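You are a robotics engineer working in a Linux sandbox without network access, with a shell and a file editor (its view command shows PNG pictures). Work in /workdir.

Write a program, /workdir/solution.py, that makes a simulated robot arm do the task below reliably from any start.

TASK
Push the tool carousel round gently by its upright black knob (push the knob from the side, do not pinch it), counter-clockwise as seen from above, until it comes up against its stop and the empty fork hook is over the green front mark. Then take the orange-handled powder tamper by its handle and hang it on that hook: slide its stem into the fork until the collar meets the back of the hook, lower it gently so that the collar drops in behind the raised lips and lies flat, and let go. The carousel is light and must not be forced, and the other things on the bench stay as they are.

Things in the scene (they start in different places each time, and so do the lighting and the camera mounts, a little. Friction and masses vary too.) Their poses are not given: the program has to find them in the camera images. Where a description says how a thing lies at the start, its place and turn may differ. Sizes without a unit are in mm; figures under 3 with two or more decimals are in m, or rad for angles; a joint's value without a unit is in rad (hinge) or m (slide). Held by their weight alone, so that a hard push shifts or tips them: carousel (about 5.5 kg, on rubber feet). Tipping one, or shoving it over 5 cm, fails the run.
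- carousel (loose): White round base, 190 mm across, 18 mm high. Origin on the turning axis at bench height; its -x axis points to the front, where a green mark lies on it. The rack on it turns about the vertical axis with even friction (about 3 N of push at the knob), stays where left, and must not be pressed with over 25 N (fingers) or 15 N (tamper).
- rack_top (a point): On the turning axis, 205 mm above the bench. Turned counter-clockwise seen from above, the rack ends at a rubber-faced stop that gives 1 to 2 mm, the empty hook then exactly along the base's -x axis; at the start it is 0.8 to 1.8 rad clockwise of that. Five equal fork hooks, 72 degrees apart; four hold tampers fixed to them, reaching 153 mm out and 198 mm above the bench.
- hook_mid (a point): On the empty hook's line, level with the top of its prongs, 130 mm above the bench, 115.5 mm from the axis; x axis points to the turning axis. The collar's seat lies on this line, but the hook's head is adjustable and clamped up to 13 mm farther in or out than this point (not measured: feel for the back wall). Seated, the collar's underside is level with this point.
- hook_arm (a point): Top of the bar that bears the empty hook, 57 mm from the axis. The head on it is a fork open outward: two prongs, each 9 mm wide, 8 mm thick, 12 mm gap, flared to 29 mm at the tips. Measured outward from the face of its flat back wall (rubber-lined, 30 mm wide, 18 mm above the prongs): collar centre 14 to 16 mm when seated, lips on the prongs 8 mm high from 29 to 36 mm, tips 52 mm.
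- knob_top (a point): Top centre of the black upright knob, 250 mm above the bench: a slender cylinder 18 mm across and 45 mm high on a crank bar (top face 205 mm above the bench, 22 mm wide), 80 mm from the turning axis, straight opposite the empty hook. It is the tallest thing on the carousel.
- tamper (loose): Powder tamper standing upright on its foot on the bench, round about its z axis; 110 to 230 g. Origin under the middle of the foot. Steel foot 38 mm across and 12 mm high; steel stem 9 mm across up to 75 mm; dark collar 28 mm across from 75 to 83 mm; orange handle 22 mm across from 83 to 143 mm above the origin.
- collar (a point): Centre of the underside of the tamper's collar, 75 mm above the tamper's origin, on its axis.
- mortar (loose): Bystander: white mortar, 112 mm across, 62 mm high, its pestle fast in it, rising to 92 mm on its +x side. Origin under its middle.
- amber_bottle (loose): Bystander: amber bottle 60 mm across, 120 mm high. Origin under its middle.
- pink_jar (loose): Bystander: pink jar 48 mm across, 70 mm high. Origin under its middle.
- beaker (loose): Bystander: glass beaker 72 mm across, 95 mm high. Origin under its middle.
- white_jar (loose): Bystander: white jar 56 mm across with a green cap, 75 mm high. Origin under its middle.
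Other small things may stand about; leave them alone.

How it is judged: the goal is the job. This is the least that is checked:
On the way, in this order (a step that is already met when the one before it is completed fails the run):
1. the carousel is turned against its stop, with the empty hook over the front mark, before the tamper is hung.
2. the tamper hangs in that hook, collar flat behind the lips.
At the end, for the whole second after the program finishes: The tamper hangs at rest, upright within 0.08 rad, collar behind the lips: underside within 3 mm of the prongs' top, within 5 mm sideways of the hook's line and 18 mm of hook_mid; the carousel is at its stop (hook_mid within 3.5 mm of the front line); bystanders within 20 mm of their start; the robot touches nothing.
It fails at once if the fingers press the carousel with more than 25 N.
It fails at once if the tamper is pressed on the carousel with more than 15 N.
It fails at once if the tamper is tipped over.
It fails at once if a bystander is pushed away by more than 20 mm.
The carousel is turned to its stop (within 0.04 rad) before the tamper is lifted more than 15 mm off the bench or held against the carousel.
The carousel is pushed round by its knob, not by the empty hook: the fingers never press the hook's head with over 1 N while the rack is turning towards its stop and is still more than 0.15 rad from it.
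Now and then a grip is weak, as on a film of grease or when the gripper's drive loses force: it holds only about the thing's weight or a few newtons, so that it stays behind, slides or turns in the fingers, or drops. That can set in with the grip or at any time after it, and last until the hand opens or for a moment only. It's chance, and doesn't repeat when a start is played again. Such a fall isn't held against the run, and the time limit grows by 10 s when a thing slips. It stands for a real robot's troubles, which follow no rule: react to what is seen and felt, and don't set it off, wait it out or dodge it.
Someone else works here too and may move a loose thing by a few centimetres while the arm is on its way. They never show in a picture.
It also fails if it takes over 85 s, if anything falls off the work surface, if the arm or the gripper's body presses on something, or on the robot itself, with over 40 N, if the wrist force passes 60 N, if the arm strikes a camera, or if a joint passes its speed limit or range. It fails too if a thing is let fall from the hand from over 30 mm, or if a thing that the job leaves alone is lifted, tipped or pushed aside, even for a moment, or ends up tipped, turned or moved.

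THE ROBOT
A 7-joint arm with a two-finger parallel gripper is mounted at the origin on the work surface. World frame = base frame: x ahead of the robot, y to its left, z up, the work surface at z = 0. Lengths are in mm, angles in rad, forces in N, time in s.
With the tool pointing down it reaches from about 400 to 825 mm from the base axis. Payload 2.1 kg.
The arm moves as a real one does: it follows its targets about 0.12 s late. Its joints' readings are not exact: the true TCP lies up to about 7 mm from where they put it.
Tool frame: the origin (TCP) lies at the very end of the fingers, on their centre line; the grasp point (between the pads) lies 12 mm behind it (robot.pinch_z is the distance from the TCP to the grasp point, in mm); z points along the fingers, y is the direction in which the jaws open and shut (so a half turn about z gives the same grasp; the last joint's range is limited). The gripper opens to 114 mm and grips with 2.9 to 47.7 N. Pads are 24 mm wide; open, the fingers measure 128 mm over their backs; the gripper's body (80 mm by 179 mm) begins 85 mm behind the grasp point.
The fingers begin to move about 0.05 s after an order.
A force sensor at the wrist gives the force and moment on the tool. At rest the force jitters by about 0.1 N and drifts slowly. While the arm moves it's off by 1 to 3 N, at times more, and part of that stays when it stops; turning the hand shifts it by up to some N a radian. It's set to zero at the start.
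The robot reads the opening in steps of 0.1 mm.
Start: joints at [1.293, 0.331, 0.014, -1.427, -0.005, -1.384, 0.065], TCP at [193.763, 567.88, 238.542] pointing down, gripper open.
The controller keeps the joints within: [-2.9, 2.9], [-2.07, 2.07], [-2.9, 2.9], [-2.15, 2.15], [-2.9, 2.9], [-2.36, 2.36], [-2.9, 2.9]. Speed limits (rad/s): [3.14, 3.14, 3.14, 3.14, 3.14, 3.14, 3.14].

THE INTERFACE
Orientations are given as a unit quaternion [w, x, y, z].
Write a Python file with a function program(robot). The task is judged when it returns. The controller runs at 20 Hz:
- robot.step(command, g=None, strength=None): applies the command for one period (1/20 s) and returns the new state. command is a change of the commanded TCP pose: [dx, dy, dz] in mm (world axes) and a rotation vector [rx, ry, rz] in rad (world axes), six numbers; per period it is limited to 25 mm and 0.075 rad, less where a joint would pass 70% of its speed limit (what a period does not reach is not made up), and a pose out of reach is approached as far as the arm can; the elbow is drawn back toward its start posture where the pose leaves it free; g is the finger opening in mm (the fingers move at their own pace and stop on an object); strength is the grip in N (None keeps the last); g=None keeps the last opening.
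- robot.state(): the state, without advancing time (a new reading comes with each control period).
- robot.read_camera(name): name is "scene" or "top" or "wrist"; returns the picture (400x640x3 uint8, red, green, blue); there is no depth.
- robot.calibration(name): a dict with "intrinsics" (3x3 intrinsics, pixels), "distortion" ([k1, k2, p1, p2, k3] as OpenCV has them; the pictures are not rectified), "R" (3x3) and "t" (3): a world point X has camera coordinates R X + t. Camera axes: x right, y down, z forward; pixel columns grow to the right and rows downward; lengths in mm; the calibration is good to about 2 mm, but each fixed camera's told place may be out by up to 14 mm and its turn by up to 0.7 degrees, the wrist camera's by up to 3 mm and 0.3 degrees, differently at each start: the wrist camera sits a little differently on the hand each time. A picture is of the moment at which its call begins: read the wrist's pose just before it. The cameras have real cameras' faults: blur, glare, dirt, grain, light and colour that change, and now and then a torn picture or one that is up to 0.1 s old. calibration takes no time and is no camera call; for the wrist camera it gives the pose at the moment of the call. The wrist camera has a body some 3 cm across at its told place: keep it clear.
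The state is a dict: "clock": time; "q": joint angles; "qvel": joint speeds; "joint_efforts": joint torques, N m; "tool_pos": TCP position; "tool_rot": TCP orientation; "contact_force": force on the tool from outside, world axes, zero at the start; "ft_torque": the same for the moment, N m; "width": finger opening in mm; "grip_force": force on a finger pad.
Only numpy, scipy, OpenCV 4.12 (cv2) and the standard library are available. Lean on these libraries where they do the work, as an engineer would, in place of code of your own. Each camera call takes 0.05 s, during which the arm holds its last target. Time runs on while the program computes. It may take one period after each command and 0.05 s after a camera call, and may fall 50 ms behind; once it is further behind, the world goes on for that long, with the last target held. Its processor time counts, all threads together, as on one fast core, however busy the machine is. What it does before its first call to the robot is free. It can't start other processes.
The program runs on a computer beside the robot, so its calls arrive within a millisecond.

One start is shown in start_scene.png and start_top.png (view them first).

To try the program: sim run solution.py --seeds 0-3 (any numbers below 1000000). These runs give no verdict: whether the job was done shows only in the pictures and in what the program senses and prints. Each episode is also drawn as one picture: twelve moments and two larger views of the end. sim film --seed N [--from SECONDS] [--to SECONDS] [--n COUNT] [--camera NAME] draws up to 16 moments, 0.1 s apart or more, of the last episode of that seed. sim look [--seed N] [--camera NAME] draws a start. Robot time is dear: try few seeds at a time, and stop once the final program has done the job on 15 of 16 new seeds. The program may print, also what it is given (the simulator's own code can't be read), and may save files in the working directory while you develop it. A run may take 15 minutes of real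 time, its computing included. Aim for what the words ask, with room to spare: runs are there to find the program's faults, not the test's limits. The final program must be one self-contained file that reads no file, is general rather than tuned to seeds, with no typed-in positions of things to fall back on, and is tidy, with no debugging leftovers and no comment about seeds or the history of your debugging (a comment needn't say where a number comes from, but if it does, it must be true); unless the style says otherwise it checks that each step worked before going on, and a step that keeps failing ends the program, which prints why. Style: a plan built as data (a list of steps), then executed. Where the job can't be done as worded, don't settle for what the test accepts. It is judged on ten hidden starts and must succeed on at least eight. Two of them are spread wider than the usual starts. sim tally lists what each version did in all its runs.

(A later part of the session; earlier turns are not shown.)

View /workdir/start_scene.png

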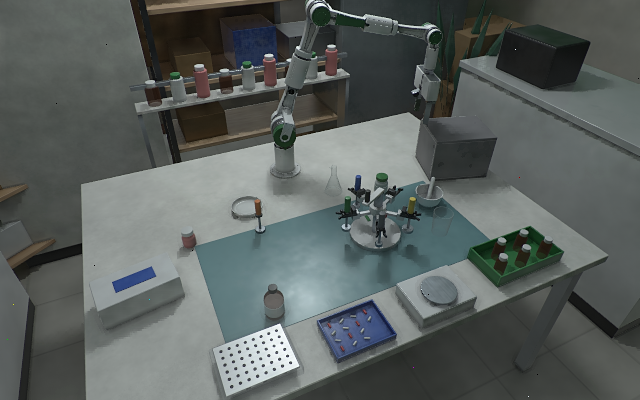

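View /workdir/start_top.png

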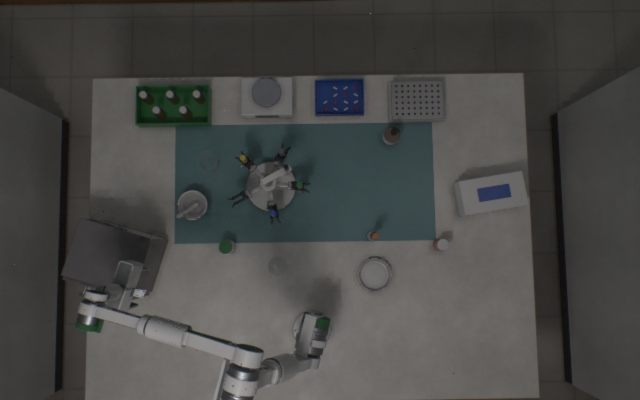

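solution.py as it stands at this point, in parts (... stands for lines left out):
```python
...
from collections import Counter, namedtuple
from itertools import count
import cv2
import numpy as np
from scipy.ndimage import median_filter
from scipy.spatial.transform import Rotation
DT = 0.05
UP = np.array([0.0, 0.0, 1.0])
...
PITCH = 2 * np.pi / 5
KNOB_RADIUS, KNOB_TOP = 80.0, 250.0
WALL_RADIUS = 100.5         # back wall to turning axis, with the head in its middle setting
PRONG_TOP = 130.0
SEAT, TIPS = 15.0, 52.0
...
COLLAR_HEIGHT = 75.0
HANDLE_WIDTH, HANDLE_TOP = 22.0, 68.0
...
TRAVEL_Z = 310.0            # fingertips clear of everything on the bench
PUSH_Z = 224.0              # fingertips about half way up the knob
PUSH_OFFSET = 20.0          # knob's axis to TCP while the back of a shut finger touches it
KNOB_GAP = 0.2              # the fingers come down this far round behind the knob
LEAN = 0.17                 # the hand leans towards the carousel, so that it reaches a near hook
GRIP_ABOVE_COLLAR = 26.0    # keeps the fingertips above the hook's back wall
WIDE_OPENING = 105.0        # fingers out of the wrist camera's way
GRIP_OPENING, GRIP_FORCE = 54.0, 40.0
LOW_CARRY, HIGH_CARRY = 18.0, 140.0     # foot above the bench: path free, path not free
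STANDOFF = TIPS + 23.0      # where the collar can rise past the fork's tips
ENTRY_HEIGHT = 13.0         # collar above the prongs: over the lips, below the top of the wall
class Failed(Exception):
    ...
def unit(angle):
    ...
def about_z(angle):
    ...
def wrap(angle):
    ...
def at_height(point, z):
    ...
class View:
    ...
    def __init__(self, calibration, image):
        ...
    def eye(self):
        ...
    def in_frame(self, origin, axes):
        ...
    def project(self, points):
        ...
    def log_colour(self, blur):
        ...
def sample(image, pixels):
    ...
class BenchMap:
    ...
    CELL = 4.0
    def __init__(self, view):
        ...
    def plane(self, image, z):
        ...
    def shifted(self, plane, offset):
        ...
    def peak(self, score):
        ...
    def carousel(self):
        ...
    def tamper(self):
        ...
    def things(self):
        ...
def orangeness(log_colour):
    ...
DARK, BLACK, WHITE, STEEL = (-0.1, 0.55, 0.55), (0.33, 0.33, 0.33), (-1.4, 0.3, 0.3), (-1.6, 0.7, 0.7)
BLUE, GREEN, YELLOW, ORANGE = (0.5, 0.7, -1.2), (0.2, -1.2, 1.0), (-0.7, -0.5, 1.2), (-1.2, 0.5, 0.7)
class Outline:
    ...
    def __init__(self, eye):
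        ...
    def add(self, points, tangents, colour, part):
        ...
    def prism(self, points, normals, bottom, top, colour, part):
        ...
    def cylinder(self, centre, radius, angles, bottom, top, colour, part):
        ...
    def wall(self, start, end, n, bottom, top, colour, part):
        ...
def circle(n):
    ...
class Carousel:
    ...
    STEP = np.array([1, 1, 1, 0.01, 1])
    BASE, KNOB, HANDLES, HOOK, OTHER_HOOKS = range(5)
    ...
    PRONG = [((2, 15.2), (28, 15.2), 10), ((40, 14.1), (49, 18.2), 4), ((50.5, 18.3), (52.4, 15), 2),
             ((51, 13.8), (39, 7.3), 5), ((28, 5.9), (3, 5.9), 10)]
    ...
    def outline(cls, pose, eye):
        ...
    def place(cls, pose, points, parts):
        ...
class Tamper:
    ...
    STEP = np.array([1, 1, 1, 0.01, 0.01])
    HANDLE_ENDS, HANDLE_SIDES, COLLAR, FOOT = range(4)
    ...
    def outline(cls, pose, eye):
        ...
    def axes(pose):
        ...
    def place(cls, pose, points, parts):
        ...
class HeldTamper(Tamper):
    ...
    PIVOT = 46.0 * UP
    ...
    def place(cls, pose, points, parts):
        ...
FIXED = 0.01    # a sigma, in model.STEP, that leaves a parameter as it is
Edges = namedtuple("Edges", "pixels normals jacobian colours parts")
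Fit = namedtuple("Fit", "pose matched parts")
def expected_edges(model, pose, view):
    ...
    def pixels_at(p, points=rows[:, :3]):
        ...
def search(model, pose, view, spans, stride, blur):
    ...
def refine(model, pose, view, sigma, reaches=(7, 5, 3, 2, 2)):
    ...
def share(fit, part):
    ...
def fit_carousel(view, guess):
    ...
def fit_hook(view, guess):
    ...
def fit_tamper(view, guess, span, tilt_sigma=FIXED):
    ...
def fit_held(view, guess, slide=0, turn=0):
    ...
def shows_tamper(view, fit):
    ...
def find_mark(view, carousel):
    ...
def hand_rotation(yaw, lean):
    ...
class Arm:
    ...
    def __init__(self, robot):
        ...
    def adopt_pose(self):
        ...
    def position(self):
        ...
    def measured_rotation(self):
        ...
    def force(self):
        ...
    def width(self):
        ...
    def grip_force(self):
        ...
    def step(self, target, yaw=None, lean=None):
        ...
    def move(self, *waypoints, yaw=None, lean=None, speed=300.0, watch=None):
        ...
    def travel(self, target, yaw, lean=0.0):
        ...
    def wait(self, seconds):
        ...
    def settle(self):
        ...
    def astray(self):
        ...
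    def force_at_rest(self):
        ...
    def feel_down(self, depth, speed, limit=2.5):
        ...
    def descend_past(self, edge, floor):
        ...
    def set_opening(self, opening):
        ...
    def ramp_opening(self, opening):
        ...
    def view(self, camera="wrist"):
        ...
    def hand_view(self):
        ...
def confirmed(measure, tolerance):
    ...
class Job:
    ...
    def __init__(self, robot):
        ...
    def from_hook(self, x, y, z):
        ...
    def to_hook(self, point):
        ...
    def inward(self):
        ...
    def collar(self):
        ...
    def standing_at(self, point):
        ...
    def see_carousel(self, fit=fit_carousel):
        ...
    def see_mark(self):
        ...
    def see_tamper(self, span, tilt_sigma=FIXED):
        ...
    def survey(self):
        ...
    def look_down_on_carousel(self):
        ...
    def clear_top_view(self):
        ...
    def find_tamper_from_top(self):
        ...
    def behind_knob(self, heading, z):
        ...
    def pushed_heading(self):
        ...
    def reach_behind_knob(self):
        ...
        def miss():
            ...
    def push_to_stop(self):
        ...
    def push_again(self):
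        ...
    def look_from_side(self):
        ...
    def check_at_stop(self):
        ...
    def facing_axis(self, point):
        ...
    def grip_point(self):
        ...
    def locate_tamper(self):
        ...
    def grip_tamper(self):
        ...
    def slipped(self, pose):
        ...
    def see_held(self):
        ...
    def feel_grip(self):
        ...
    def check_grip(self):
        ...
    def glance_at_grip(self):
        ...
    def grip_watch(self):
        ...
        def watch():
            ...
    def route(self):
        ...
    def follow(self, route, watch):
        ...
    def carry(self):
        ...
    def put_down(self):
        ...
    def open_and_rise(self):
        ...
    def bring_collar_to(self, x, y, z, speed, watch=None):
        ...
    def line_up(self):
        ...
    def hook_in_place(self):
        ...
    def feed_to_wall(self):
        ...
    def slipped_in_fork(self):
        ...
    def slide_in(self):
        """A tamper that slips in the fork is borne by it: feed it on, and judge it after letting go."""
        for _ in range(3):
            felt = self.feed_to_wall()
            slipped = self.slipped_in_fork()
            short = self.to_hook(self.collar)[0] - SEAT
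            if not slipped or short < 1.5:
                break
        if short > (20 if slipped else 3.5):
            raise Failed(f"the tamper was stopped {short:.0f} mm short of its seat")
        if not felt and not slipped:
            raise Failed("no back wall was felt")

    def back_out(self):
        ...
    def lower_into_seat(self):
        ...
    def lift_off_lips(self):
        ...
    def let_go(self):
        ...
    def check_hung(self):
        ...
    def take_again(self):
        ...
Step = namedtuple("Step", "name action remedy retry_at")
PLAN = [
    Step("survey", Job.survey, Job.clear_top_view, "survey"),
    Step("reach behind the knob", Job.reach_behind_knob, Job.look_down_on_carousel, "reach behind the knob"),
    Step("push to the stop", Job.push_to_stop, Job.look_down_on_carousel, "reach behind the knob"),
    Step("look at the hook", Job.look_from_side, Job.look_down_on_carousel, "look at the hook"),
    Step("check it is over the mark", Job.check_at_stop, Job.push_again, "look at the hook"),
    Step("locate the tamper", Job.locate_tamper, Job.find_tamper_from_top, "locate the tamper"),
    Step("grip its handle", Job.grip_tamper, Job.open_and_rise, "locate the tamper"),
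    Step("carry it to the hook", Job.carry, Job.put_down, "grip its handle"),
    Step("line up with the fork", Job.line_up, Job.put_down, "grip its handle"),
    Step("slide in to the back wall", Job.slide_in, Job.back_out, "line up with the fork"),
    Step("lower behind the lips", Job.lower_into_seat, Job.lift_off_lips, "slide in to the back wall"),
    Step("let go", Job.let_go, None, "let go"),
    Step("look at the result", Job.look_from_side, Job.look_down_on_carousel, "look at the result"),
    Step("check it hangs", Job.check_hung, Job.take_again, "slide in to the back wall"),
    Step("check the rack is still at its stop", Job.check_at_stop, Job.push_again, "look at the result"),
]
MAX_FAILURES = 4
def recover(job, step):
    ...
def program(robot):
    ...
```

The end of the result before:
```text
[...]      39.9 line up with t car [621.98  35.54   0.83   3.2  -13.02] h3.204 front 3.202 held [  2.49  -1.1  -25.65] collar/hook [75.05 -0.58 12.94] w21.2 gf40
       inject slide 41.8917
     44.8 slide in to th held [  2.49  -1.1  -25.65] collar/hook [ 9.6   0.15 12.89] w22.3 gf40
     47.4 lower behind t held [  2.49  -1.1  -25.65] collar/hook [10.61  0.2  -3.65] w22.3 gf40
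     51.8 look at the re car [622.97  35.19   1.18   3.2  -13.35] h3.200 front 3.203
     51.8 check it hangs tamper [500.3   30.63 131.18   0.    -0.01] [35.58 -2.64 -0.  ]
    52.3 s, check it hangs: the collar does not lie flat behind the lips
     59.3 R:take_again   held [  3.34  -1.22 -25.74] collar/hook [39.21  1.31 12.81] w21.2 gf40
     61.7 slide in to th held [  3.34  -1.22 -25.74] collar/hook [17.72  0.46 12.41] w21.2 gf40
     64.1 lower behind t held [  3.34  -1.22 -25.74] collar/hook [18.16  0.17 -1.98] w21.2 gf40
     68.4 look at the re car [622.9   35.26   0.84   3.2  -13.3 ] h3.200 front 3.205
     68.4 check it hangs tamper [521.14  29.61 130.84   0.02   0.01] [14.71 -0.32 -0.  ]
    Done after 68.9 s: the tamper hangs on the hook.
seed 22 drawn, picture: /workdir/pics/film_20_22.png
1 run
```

```bash
cd /workdir; sed -i 's/if short > (20 if slipped else 3.5):/if short > (20 if slipped else 5):/' solution.py; python3 -m pyflakes solution.py 2>&1 | head; awk 'length>120{print FILENAME": "FNR}' solution.py; sed -n '1,45p;375,900p' solution.py
```

```text
"""Turn the tool carousel to its stop by its knob, then hang the orange tamper on the empty hook.

The top camera gives rough places. Everything that needs precision is measured by fitting outline
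models to wrist pictures, and the contacts (stop, back wall, prongs) are felt with the wrist sensor.
The job is the list PLAN at the end of the file. Units: mm, rad, N, s.
"""
from collections import Counter, namedtuple
from itertools import count

import cv2
import numpy as np
from scipy.ndimage import median_filter
from scipy.spatial.transform import Rotation

DT = 0.05
UP = np.array([0.0, 0.0, 1.0])

# Carousel. Along the hook, distances run outward from the face of its back wall.
PITCH = 2 * np.pi / 5
KNOB_RADIUS, KNOB_TOP = 80.0, 250.0
WALL_RADIUS = 100.5         # back wall to turning axis, with the head in its middle setting
PRONG_TOP = 130.0
SEAT, TIPS = 15.0, 52.0

# Tamper. Its pose is that of the centre of the collar's underside.
COLLAR_HEIGHT = 75.0
HANDLE_WIDTH, HANDLE_TOP = 22.0, 68.0

# How the job is done.
TRAVEL_Z = 310.0            # fingertips clear of everything on the bench
PUSH_Z = 224.0              # fingertips about half way up the knob
PUSH_OFFSET = 20.0          # knob's axis to TCP while the back of a shut finger touches it
KNOB_GAP = 0.2              # the fingers come down this far round behind the knob
LEAN = 0.17                 # the hand leans towards the carousel, so that it reaches a near hook
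GRIP_ABOVE_COLLAR = 26.0    # keeps the fingertips above the hook's back wall
WIDE_OPENING = 105.0        # fingers out of the wrist camera's way
GRIP_OPENING, GRIP_FORCE = 54.0, 40.0
LOW_CARRY, HIGH_CARRY = 18.0, 140.0     # foot above the bench: path free, path not free
STANDOFF = TIPS + 23.0      # where the collar can rise past the fork's tips
ENTRY_HEIGHT = 13.0         # collar above the prongs: over the lips, below the top of the wall


class Failed(Exception):
    """A step did not do what it should."""

def find_mark(view, carousel):
    """Heading of the green mark, or None unless its whole width shows on the white base."""
    headings = carousel[3] + np.arange(-0.5, 2.4, 0.005)
    points = carousel[:3] + 18 * UP + np.arange(66, 86, 2)[:, None, None] * unit(headings)
    colour = sample(view.log_colour(0.7), view.project(points))
    green = np.median(colour[..., 1] - np.maximum(colour[..., 0], colour[..., 2]), 0)
    green -= np.median(green)
    n, labels = cv2.connectedComponents(np.uint8(green > max(0.1, green.max() / 2))[None])
    for label in range(1, n):
        run = headings[labels[0] == label]
        if 0.13 < np.ptp(run) < 0.2:
            return run.mean()
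    return None


# --------------------------------------------------------------------------------------- arm

def hand_rotation(yaw, lean):
    return Rotation.from_euler("ZYX", [yaw, lean, np.pi])


class Arm:
    """Cartesian moves of a hand that points down, turned by yaw and leaning by lean."""

    def __init__(self, robot):
        self.robot = robot
        self.opening = None
        self.adopt_pose()

    def adopt_pose(self):
        self.target, self.rotation = self.position, self.measured_rotation
        self.yaw, self.lean, _ = self.rotation.as_euler("ZYX")

    @property
    def position(self):
        return np.array(self.robot.state()["tool_pos"])

    @property
    def measured_rotation(self):
        return Rotation.from_quat(self.robot.state()["tool_rot"], scalar_first=True)

    @property
    def force(self):
        return np.array(self.robot.state()["contact_force"])

    @property
    def width(self):
        return self.robot.state()["width"]

    @property
    def grip_force(self):
        return self.robot.state()["grip_force"]

    def step(self, target, yaw=None, lean=None):
        self.yaw = self.yaw if yaw is None else yaw
        self.lean = self.lean if lean is None else lean
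        rotation = hand_rotation(self.yaw, self.lean)
        self.robot.step(np.r_[target - self.target, (rotation * self.rotation.inv()).as_rotvec()],
                        g=self.opening, strength=GRIP_FORCE)
        self.target, self.rotation = np.array(target, float), rotation

    def move(self, *waypoints, yaw=None, lean=None, speed=300.0, watch=None):
        """Through the waypoints with a smooth start and end; watch() is called every period."""
        points = np.array([self.target, *waypoints])
        distance = np.r_[0, np.cumsum(np.linalg.norm(np.diff(points, axis=0), axis=1) + 1e-6)]
        start = np.array([self.yaw, self.lean])
        turn = np.array([self.yaw if yaw is None else yaw, self.lean if lean is None else lean]) - start
        duration = max(np.pi / 2 * max(distance[-1] / speed, np.linalg.norm(turn) / 1.2),
                       0.09 * np.sqrt(distance[-1]), 0.2)
        for done in (1 - np.cos(np.linspace(0, np.pi, int(duration / DT) + 2)[1:])) / 2:
            self.step(np.array([np.interp(done * distance[-1], distance, p) for p in points.T]), *(start + done * turn))
            if watch:
                watch()

    def travel(self, target, yaw, lean=0.0):
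        """To a pose at or near travel height, rising first."""
        if self.target[2] < TRAVEL_Z - 45:
            self.move(at_height(self.target, TRAVEL_Z))
        self.move(target, yaw=yaw, lean=lean, speed=380)
        self.settle()

    def wait(self, seconds):
        for _ in range(round(seconds / DT)):
            self.step(self.target)

    def settle(self):
        trail = [self.position]
        while len(trail) < 6 or (np.ptp(trail[-4:], axis=0).max() > 0.35 and len(trail) < 25):
            self.wait(DT)
            trail.append(self.position)
        if self.astray():
            self.wait(0.5)
            if self.astray():
                self.adopt_pose()

    def astray(self):
        """Whether the arm has not got where it was sent, as at the end of its reach."""
        return (np.linalg.norm(self.position - self.target) > 4
                or (self.measured_rotation * self.rotation.inv()).magnitude() > 0.03)

    def force_at_rest(self):
        readings = []
        for _ in range(5):
            self.wait(DT)
            readings.append(self.force)
        return np.mean(readings, 0)

    def feel_down(self, depth, speed, limit=2.5):
        """Go down until something takes the load, and ease off. Returns whether it did within depth."""
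        zero, floor = self.force, self.target[2] - depth
        while self.target[2] > floor:
            self.step(at_height(self.target, max(floor, self.target[2] - speed * DT)))
            if self.force[2] - zero[2] > limit:
                self.step(at_height(self.target, self.position[2] + 0.3))
                return True
        return False

    def descend_past(self, edge, floor):
        """Down to floor, slowly where the fingertips would land on a top at height edge."""
        for z, speed in ((edge - 7, 20.0), (floor, 55.0)):
            if self.feel_down(self.target[2] - z, speed, 3.5):
                self.move(self.target + 15 * UP)
                raise Failed("the fingers met something on their way down")
        self.settle()

    def set_opening(self, opening):
        """Order an opening and wait until the fingers stop."""
        self.opening = opening
        widths = []
        while len(widths) < 5 or (np.ptp(widths[-3:]) > 0.25 and len(widths) < 40):
            self.wait(DT)
            widths.append(self.width)

    def ramp_opening(self, opening):
        """Move the fingers slowly, so that they do not knock the tamper."""
        for self.opening in np.linspace(self.width, opening, int(abs(opening - self.width) / 2.5) + 2):
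            self.wait(DT)

    def view(self, camera="wrist"):
        return View(self.robot.calibration(camera), self.robot.read_camera(camera))

    def hand_view(self):
        """A wrist picture in the hand's frame: origin at the TCP, z up, x the way the hand leans."""
        origin, axes = self.position, (self.measured_rotation * hand_rotation(0, LEAN).inv()).as_matrix()
        return self.view().in_frame(origin, axes)


def confirmed(measure, tolerance):
    """The mean of two measurements that agree, so that one bad picture does no harm."""
    poses, failure = [], Failed("the pictures disagree with each other")
    for _ in range(5):
        try:
            pose = measure()
        except Failed as error:
            failure = error
            continue
        for other in poses:
            if np.linalg.norm(pose[:3] - other[:3]) < tolerance:
                return (pose + other) / 2
        poses.append(pose)
    raise failure


# --------------------------------------------------------------------------------------- job

class Job:
    """What is known about the scene, and the steps that PLAN lists."""

    def __init__(self, robot):
        self.arm = Arm(robot)
        self.home = self.arm.position, self.arm.yaw
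        self.carousel = None        # Carousel pose
        self.front = None           # heading of the green mark
        self.tamper = None          # Tamper pose when last seen outside the hand
        self.things = None          # points of whatever else stands on the bench
        self.top_error = None       # what to add to a place found in the top picture
        self.held = None            # collar in the hand's frame
        self.grip_start = None      # HeldTamper pose just after the fingers shut
        self.grip_reference = None  # what fit_held made of it then: slips are measured from this

    # The hook's frame: x outward from the back wall, y counter-clockwise, z above the prongs.

    def from_hook(self, x, y, z):
        return self.carousel[:3] + about_z(self.carousel[3]) @ (
            WALL_RADIUS + self.carousel[4] + x, y, PRONG_TOP + z)

    def to_hook(self, point):
        return (point - self.from_hook(0, 0, 0)) @ about_z(self.carousel[3])

    @property
    def inward(self):
        """The heading from the empty hook to the axis, which is also the knob's."""
        return wrap(self.carousel[3] - np.pi)

    @property
    def collar(self):
        return self.arm.position + about_z(self.arm.yaw) @ self.held

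    def standing_at(self, point):
        """The pose of a tamper that stands on the bench there."""
        return np.r_[point[:2], self.carousel[2] + COLLAR_HEIGHT, 0, 0]

    # Looking

    def see_carousel(self, fit=fit_carousel):
        self.carousel = confirmed(lambda: fit(self.arm.view(), self.carousel), 1.5)

    def see_mark(self):
        marks = []
        for _ in range(3):
            mark = find_mark(self.arm.view(), self.carousel)
            if mark is not None and any(abs(mark - other) < 0.015 for other in marks):
                self.front = mark
                return
            if mark is not None:
                marks.append(mark)

    def see_tamper(self, span, tilt_sigma=FIXED):
        self.tamper = confirmed(lambda: fit_tamper(self.arm.view(), self.tamper, span, tilt_sigma), 1.2)

    def survey(self):
        arm = self.arm
        bench = BenchMap(arm.view("top"))
        rough, tamper, things = bench.carousel(), bench.tamper(), bench.things()
        self.carousel = rough
        self.look_down_on_carousel()
        self.top_error = at_height(self.carousel[:3] - rough[:3], 0)
        self.tamper = self.standing_at(tamper + self.top_error)
        others = ((np.linalg.norm(things - tamper, axis=1) > 50)
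                  & (np.linalg.norm(things - rough[:3], axis=1) > 170))
        self.things = things[others] + self.top_error
        arm.adopt_pose()

    def look_down_on_carousel(self):
        self.arm.opening = WIDE_OPENING
        self.arm.travel(at_height(self.carousel[:3] - 40 * unit(0.0), TRAVEL_Z + 60), 0.0)
        self.see_carousel()
        self.see_mark()

    def clear_top_view(self):
        self.arm.travel(at_height(self.home[0], TRAVEL_Z + 20), self.home[1])

    def find_tamper_from_top(self):
        self.clear_top_view()
        self.tamper = self.standing_at(BenchMap(self.arm.view("top")).tamper() + self.top_error)

    # Turning the carousel

    def behind_knob(self, heading, z):
        """The TCP at which the back of a finger would touch a knob with this heading."""
        return self.carousel[:3] + about_z(heading) @ (KNOB_RADIUS, -PUSH_OFFSET, z)

    def pushed_heading(self):
        """The inverse of behind_knob, for the measured TCP."""
        x, y, _ = self.arm.position - self.carousel[:3]
        return np.arctan2(y, x) + np.arctan2(PUSH_OFFSET, KNOB_RADIUS)

    def reach_behind_knob(self):
        arm = self.arm
        arm.opening = 0.0

        def miss():
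            return np.linalg.norm((self.behind_knob(self.inward - KNOB_GAP, 0) - arm.position)[:2])

        arm.travel(self.behind_knob(self.inward - KNOB_GAP, KNOB_TOP + 35), self.inward - KNOB_GAP)
        self.see_carousel()
        if self.front is None:
            self.see_mark()
        for _ in range(3):
            arm.move(self.behind_knob(self.inward - KNOB_GAP, KNOB_TOP + 9), yaw=self.inward - KNOB_GAP)
            arm.settle()
            self.see_carousel()
            if miss() < 4:
                break
        arm.descend_past(self.carousel[2] + KNOB_TOP, self.carousel[2] + PUSH_Z)
        self.see_carousel()
        if miss() > 7:
            raise Failed("the knob is no longer beside the fingers")

    def push_to_stop(self):
        """Push along the knob's circle until the hand stalls and the force rises above the friction."""
        arm = self.arm
        zero, start = arm.force_at_rest(), arm.yaw
        stop = self.inward + (2.2 if self.front is None else wrap(self.front - self.carousel[3]))
        heading, speed, reached, friction, stopped = start, 0.0, [], [0.0], False
        while not stopped and heading < stop + 0.5:
            free_run = self.front is not None and start + KNOB_GAP + 0.05 < heading < stop - 0.12
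            speed += np.clip((26.0 if free_run else 12.0) - speed, -3, 2)
            heading += speed * DT / KNOB_RADIUS
            arm.step(self.behind_knob(heading, PUSH_Z), np.clip(self.pushed_heading() + 0.03, arm.yaw, arm.yaw + 0.03))
            reached.append(self.pushed_heading())
            push = (zero - arm.force) @ unit(reached[-1] + np.pi / 2)
            stalled = np.ptp(reached[-8:]) * KNOB_RADIUS < 1.2
            if np.ptp(reached[-3:]) * KNOB_RADIUS > 0.8:
                friction.append(push)
            stopped = push > 15 or (stalled and push > max(np.median(friction[-20:]) + 3.5, 6.5))
        self.carousel[3] = max(reached[-1], self.inward) + np.pi
        arm.move(self.behind_knob(reached[-1] - KNOB_GAP, PUSH_Z))
        arm.move(self.behind_knob(reached[-1] - KNOB_GAP, KNOB_TOP + 40))
        if not stopped:
            raise Failed("no stop was felt")

    def push_again(self):
        self.reach_behind_knob()
        self.push_to_stop()

    def look_from_side(self):
        """From here the mark shows under the hook."""
        self.arm.opening = WIDE_OPENING
        self.arm.travel(self.carousel[:3] + about_z(self.inward) @ (-90, -140, TRAVEL_Z), self.inward)
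        self.see_carousel()
        self.see_mark()

    def check_at_stop(self):
        if self.front is None:
            raise Failed("the green mark cannot be seen")
        short = wrap(self.front - self.carousel[3])
        if not -0.05 < short < 0.02:
            raise Failed(f"the empty hook is {short:.3f} rad short of the mark")

    # Taking the tamper

    def facing_axis(self, point):
        x, y = self.carousel[:2] - point[:2]
        return np.clip(np.arctan2(y, x), -1.8, 1.8)

    def grip_point(self):
        """The TCP that has the handle across the middle of the leaning pads."""
        x, y, z = self.to_hook(self.tamper[:3])
        on_bench = z < -20
        # Shy of the fork's tips, and higher up if the gripper's body would come down on a hung tamper.
        shy = np.clip(TIPS + 17 - x, 0, 6) if on_bench and abs(y) < 45 else 0.0
        hung = self.carousel[:3] + (WALL_RADIUS + SEAT) * unit(self.carousel[3] + PITCH * np.arange(1, 5))
        ahead, aside, _ = np.abs((hung - self.tamper[:3]) @ about_z(self.arm.yaw)).T
        higher = 14.0 if on_bench and np.any((ahead < 80) & (aside < 110)) else 0.0
        return self.tamper[:3] + (GRIP_ABOVE_COLLAR + higher) * UP - (3 + shy) * unit(self.arm.yaw)

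    def locate_tamper(self):
        self.tamper = self.standing_at(self.tamper)
        self.arm.opening = GRIP_OPENING
        self.arm.travel(at_height(self.tamper, 275), self.facing_axis(self.tamper), LEAN)
        self.see_tamper(80)

    def grip_tamper(self):
        arm = self.arm
        top = self.tamper[2] + HANDLE_TOP
        for _ in range(3):
            arm.move(at_height(self.grip_point(), top + 12), speed=200)
            arm.settle()
            self.see_tamper(60)
            if np.linalg.norm((self.grip_point() - arm.position)[:2]) < 5:
                break
        arm.descend_past(top, self.grip_point()[2])
        self.see_tamper(40)
        miss = self.grip_point() - arm.position
        if np.linalg.norm(miss) > 8:
            raise Failed("the tamper is not between the fingers")
        if np.linalg.norm(miss) > 1.5:
            arm.move(arm.target + miss)
        arm.ramp_opening(HANDLE_WIDTH - 2)
        arm.set_opening(0.0)
        if abs(arm.width - HANDLE_WIDTH) > 3:
            raise Failed(f"the fingers shut to {arm.width:.1f} mm, which is not the handle")
        guess = np.r_[(self.tamper[:3] - arm.position) @ about_z(arm.yaw), 0, 0]
        self.grip_start = confirmed(lambda: fit_tamper(arm.hand_view(), guess, 5), 0.8)
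        self.grip_reference = confirmed(lambda: fit_held(arm.hand_view(), self.grip_start), 0.8)
        self.held = self.grip_start[:3]

    def slipped(self, pose):
        slip = pose - self.grip_reference
        return abs(slip[2]) > 2.5 or abs(slip[4]) > 0.05

    def see_held(self):
        """Update where the collar is in the hand. Returns whether the tamper has slipped."""
        pose = confirmed(lambda: fit_held(self.arm.hand_view(), self.grip_start, 36, 24), 1.5)
        if self.slipped(pose):
            self.held = HeldTamper.place(self.grip_start + pose - self.grip_reference, np.zeros(3), None)
        return self.slipped(pose)

    def feel_grip(self):
        if self.arm.width < HANDLE_WIDTH - 3:
            raise Failed("the tamper has dropped out of the hand")
        if self.arm.grip_force < 0.7 * GRIP_FORCE:
            raise Failed(f"the grip has weakened to {self.arm.grip_force:.0f} N")

    def check_grip(self):
        self.feel_grip()
        if self.see_held():
            raise Failed("the tamper has slipped in the fingers")

    def glance_at_grip(self):
        try:
            doubtful = self.slipped(fit_held(self.arm.hand_view(), self.grip_start))
        except Failed:
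            doubtful = True
        if doubtful:
            self.check_grip()

    def grip_watch(self):
        """A watch for move() that feels the grip every period and looks at it every third."""
        periods = count(1)

        def watch():
            self.feel_grip()
            if next(periods) % 3 == 0:
                self.glance_at_grip()
        return watch

    def route(self):
        """Points under the collar from here to the front of the hook, skirting the carousel."""
        centre = at_height(self.carousel, 0)
        spokes = np.linspace(at_height(self.collar, 0), at_height(self.from_hook(STANDOFF, 0, 0), 0), 25) - centre
        radii = np.linalg.norm(spokes, axis=1)
        flare = 0.5 * np.linalg.norm(spokes - spokes[0], axis=1)
        least = np.minimum(210, np.minimum(radii[0] + flare, radii[-1] + flare[::-1]))
        return centre + spokes * (np.maximum(radii, least) / radii)[:, None]

    def follow(self, route, watch):
        """Take the collar along a route at its present height, the hand coming to face the turning axis."""
        arm = self.arm
        yaws = np.linspace(arm.yaw, self.facing_axis(route[-1]), len(route))
        arm.move(*[at_height(point - about_z(yaw) @ self.held, arm.target[2]) for point, yaw in zip(route, yaws)],
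                 yaw=yaws[-1], speed=150, watch=watch)
        arm.settle()

    def carry(self):
        """Close above the bench, where a slip does least harm, unless something is in the way."""
        arm, route = self.arm, self.route()
        gaps = np.linalg.norm(route[:, None] - self.things, axis=2).min(1, initial=np.inf)
        blocked = gaps.min() < min(55, gaps[0] - 5)
        self.feel_grip()
        arm.move(arm.target + LOW_CARRY * UP, speed=100, watch=self.grip_watch())
        arm.wait(0.1)
        self.check_grip()
        if blocked:
            arm.move(arm.target + (HIGH_CARRY - LOW_CARRY) * UP, speed=200, watch=self.grip_watch())
        watch = None if blocked else self.grip_watch()
        # The last stretch passes close to the hook: look first, in case the carousel has been moved.
        outer = route[np.linalg.norm(route - route[-1], axis=1) > 65]
        if len(outer) > 1:
            self.follow(outer, watch)
        self.see_carousel(fit_hook)
        if np.linalg.norm(self.route()[0] - self.route()[-1]) > 5:
            self.follow(self.route(), watch)
        self.check_grip()

    def put_down(self):
        """Stand the tamper on the bench if it is still in the hand, open, and rise."""
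        arm = self.arm
        if arm.width > HANDLE_WIDTH - 3:
            drop = self.collar[2] - self.standing_at(self.collar)[2]
            if not arm.feel_down(drop - 45, 45.0, 4.0):
                arm.feel_down(min(drop, 45) + 1.5, 20.0)
        arm.wait(0.2)
        self.tamper = self.standing_at(self.collar)
        self.open_and_rise()

    def open_and_rise(self):
        self.held = None
        self.arm.ramp_opening(GRIP_OPENING)
        self.arm.wait(0.2)
        self.arm.move(self.arm.target + 60 * UP, speed=200)

    # Hanging it

    def bring_collar_to(self, x, y, z, speed, watch=None):
        self.arm.move(self.from_hook(x, y, z) - about_z(self.inward) @ self.held, yaw=self.inward,
                      speed=speed, watch=watch)
        self.arm.settle()

    def line_up(self):
        """Bring the collar to the fork's mouth, and again if the carousel turns out to have been moved."""
        for _ in range(4):
            self.see_carousel(fit_hook)
            x, y, z = self.to_hook(self.collar)
            if np.hypot(x - STANDOFF, y) > 5:
                self.bring_collar_to(max(x, STANDOFF), y, z, 100, self.grip_watch())
                self.bring_collar_to(STANDOFF, 0, z, 100, self.grip_watch())
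            elif abs(z - ENTRY_HEIGHT) > 3:
                self.bring_collar_to(STANDOFF, 0, ENTRY_HEIGHT, 150, self.grip_watch())
            else:
                return self.check_grip()
        raise Failed("the hook is not where it was seen")

    def hook_in_place(self):
        fit = refine(Carousel, self.carousel, self.arm.view(), (20, 20, FIXED, FIXED, FIXED), (9, 5, 2))
        return share(fit, Carousel.HOOK) > 0.35 and np.linalg.norm(fit.pose[:2] - self.carousel[:2]) < 5

    def feed_to_wall(self):
        """Feed the stem into the fork, yielding sideways. Returns whether something stopped it."""
        arm, axes = self.arm, about_z(self.carousel[3])
        zero, side, forces = arm.force_at_rest(), 0.2, [np.zeros(3)]
        for period in range(240):
            x, y, z = self.to_hook(self.collar)
            forces.append((arm.force - zero) @ axes)
            outward, sideways, _ = np.mean(forces[-2:], 0)
            felt = outward > (1.6 if x < SEAT + 5 else 3.0)
            if felt or x < SEAT - 5:
                break
            if x > TIPS + 4:
                self.feel_grip()
                if period % 3 == 0 and not (self.hook_in_place() or self.hook_in_place()):
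                    raise Failed("the hook has moved")
            side += 0.15 * (sideways - np.clip(sideways, -0.8, 0.8))
            speed = np.interp(x, (SEAT + 4, SEAT + 12, TIPS), (6, 18, 30))
            arm.step(arm.target + axes @ (-speed * DT, 0.06 * (side - y), 0.05 * (ENTRY_HEIGHT - z)))
        lead = (arm.position - arm.target) @ axes[:, 0]
        arm.step(arm.target + (lead + 0.7) * axes[:, 0])
        arm.wait(0.2)
        return felt

    def slipped_in_fork(self):
        try:
            return self.see_held()
        except Failed:
            return True

    def slide_in(self):
        """A tamper that slips in the fork is borne by it: feed it on, and judge it after letting go."""
        for _ in range(3):
            felt = self.feed_to_wall()
            slipped = self.slipped_in_fork()
            short = self.to_hook(self.collar)[0] - SEAT
            if not slipped or short < 1.5:
                break
        if short > (20 if slipped else 5):
```

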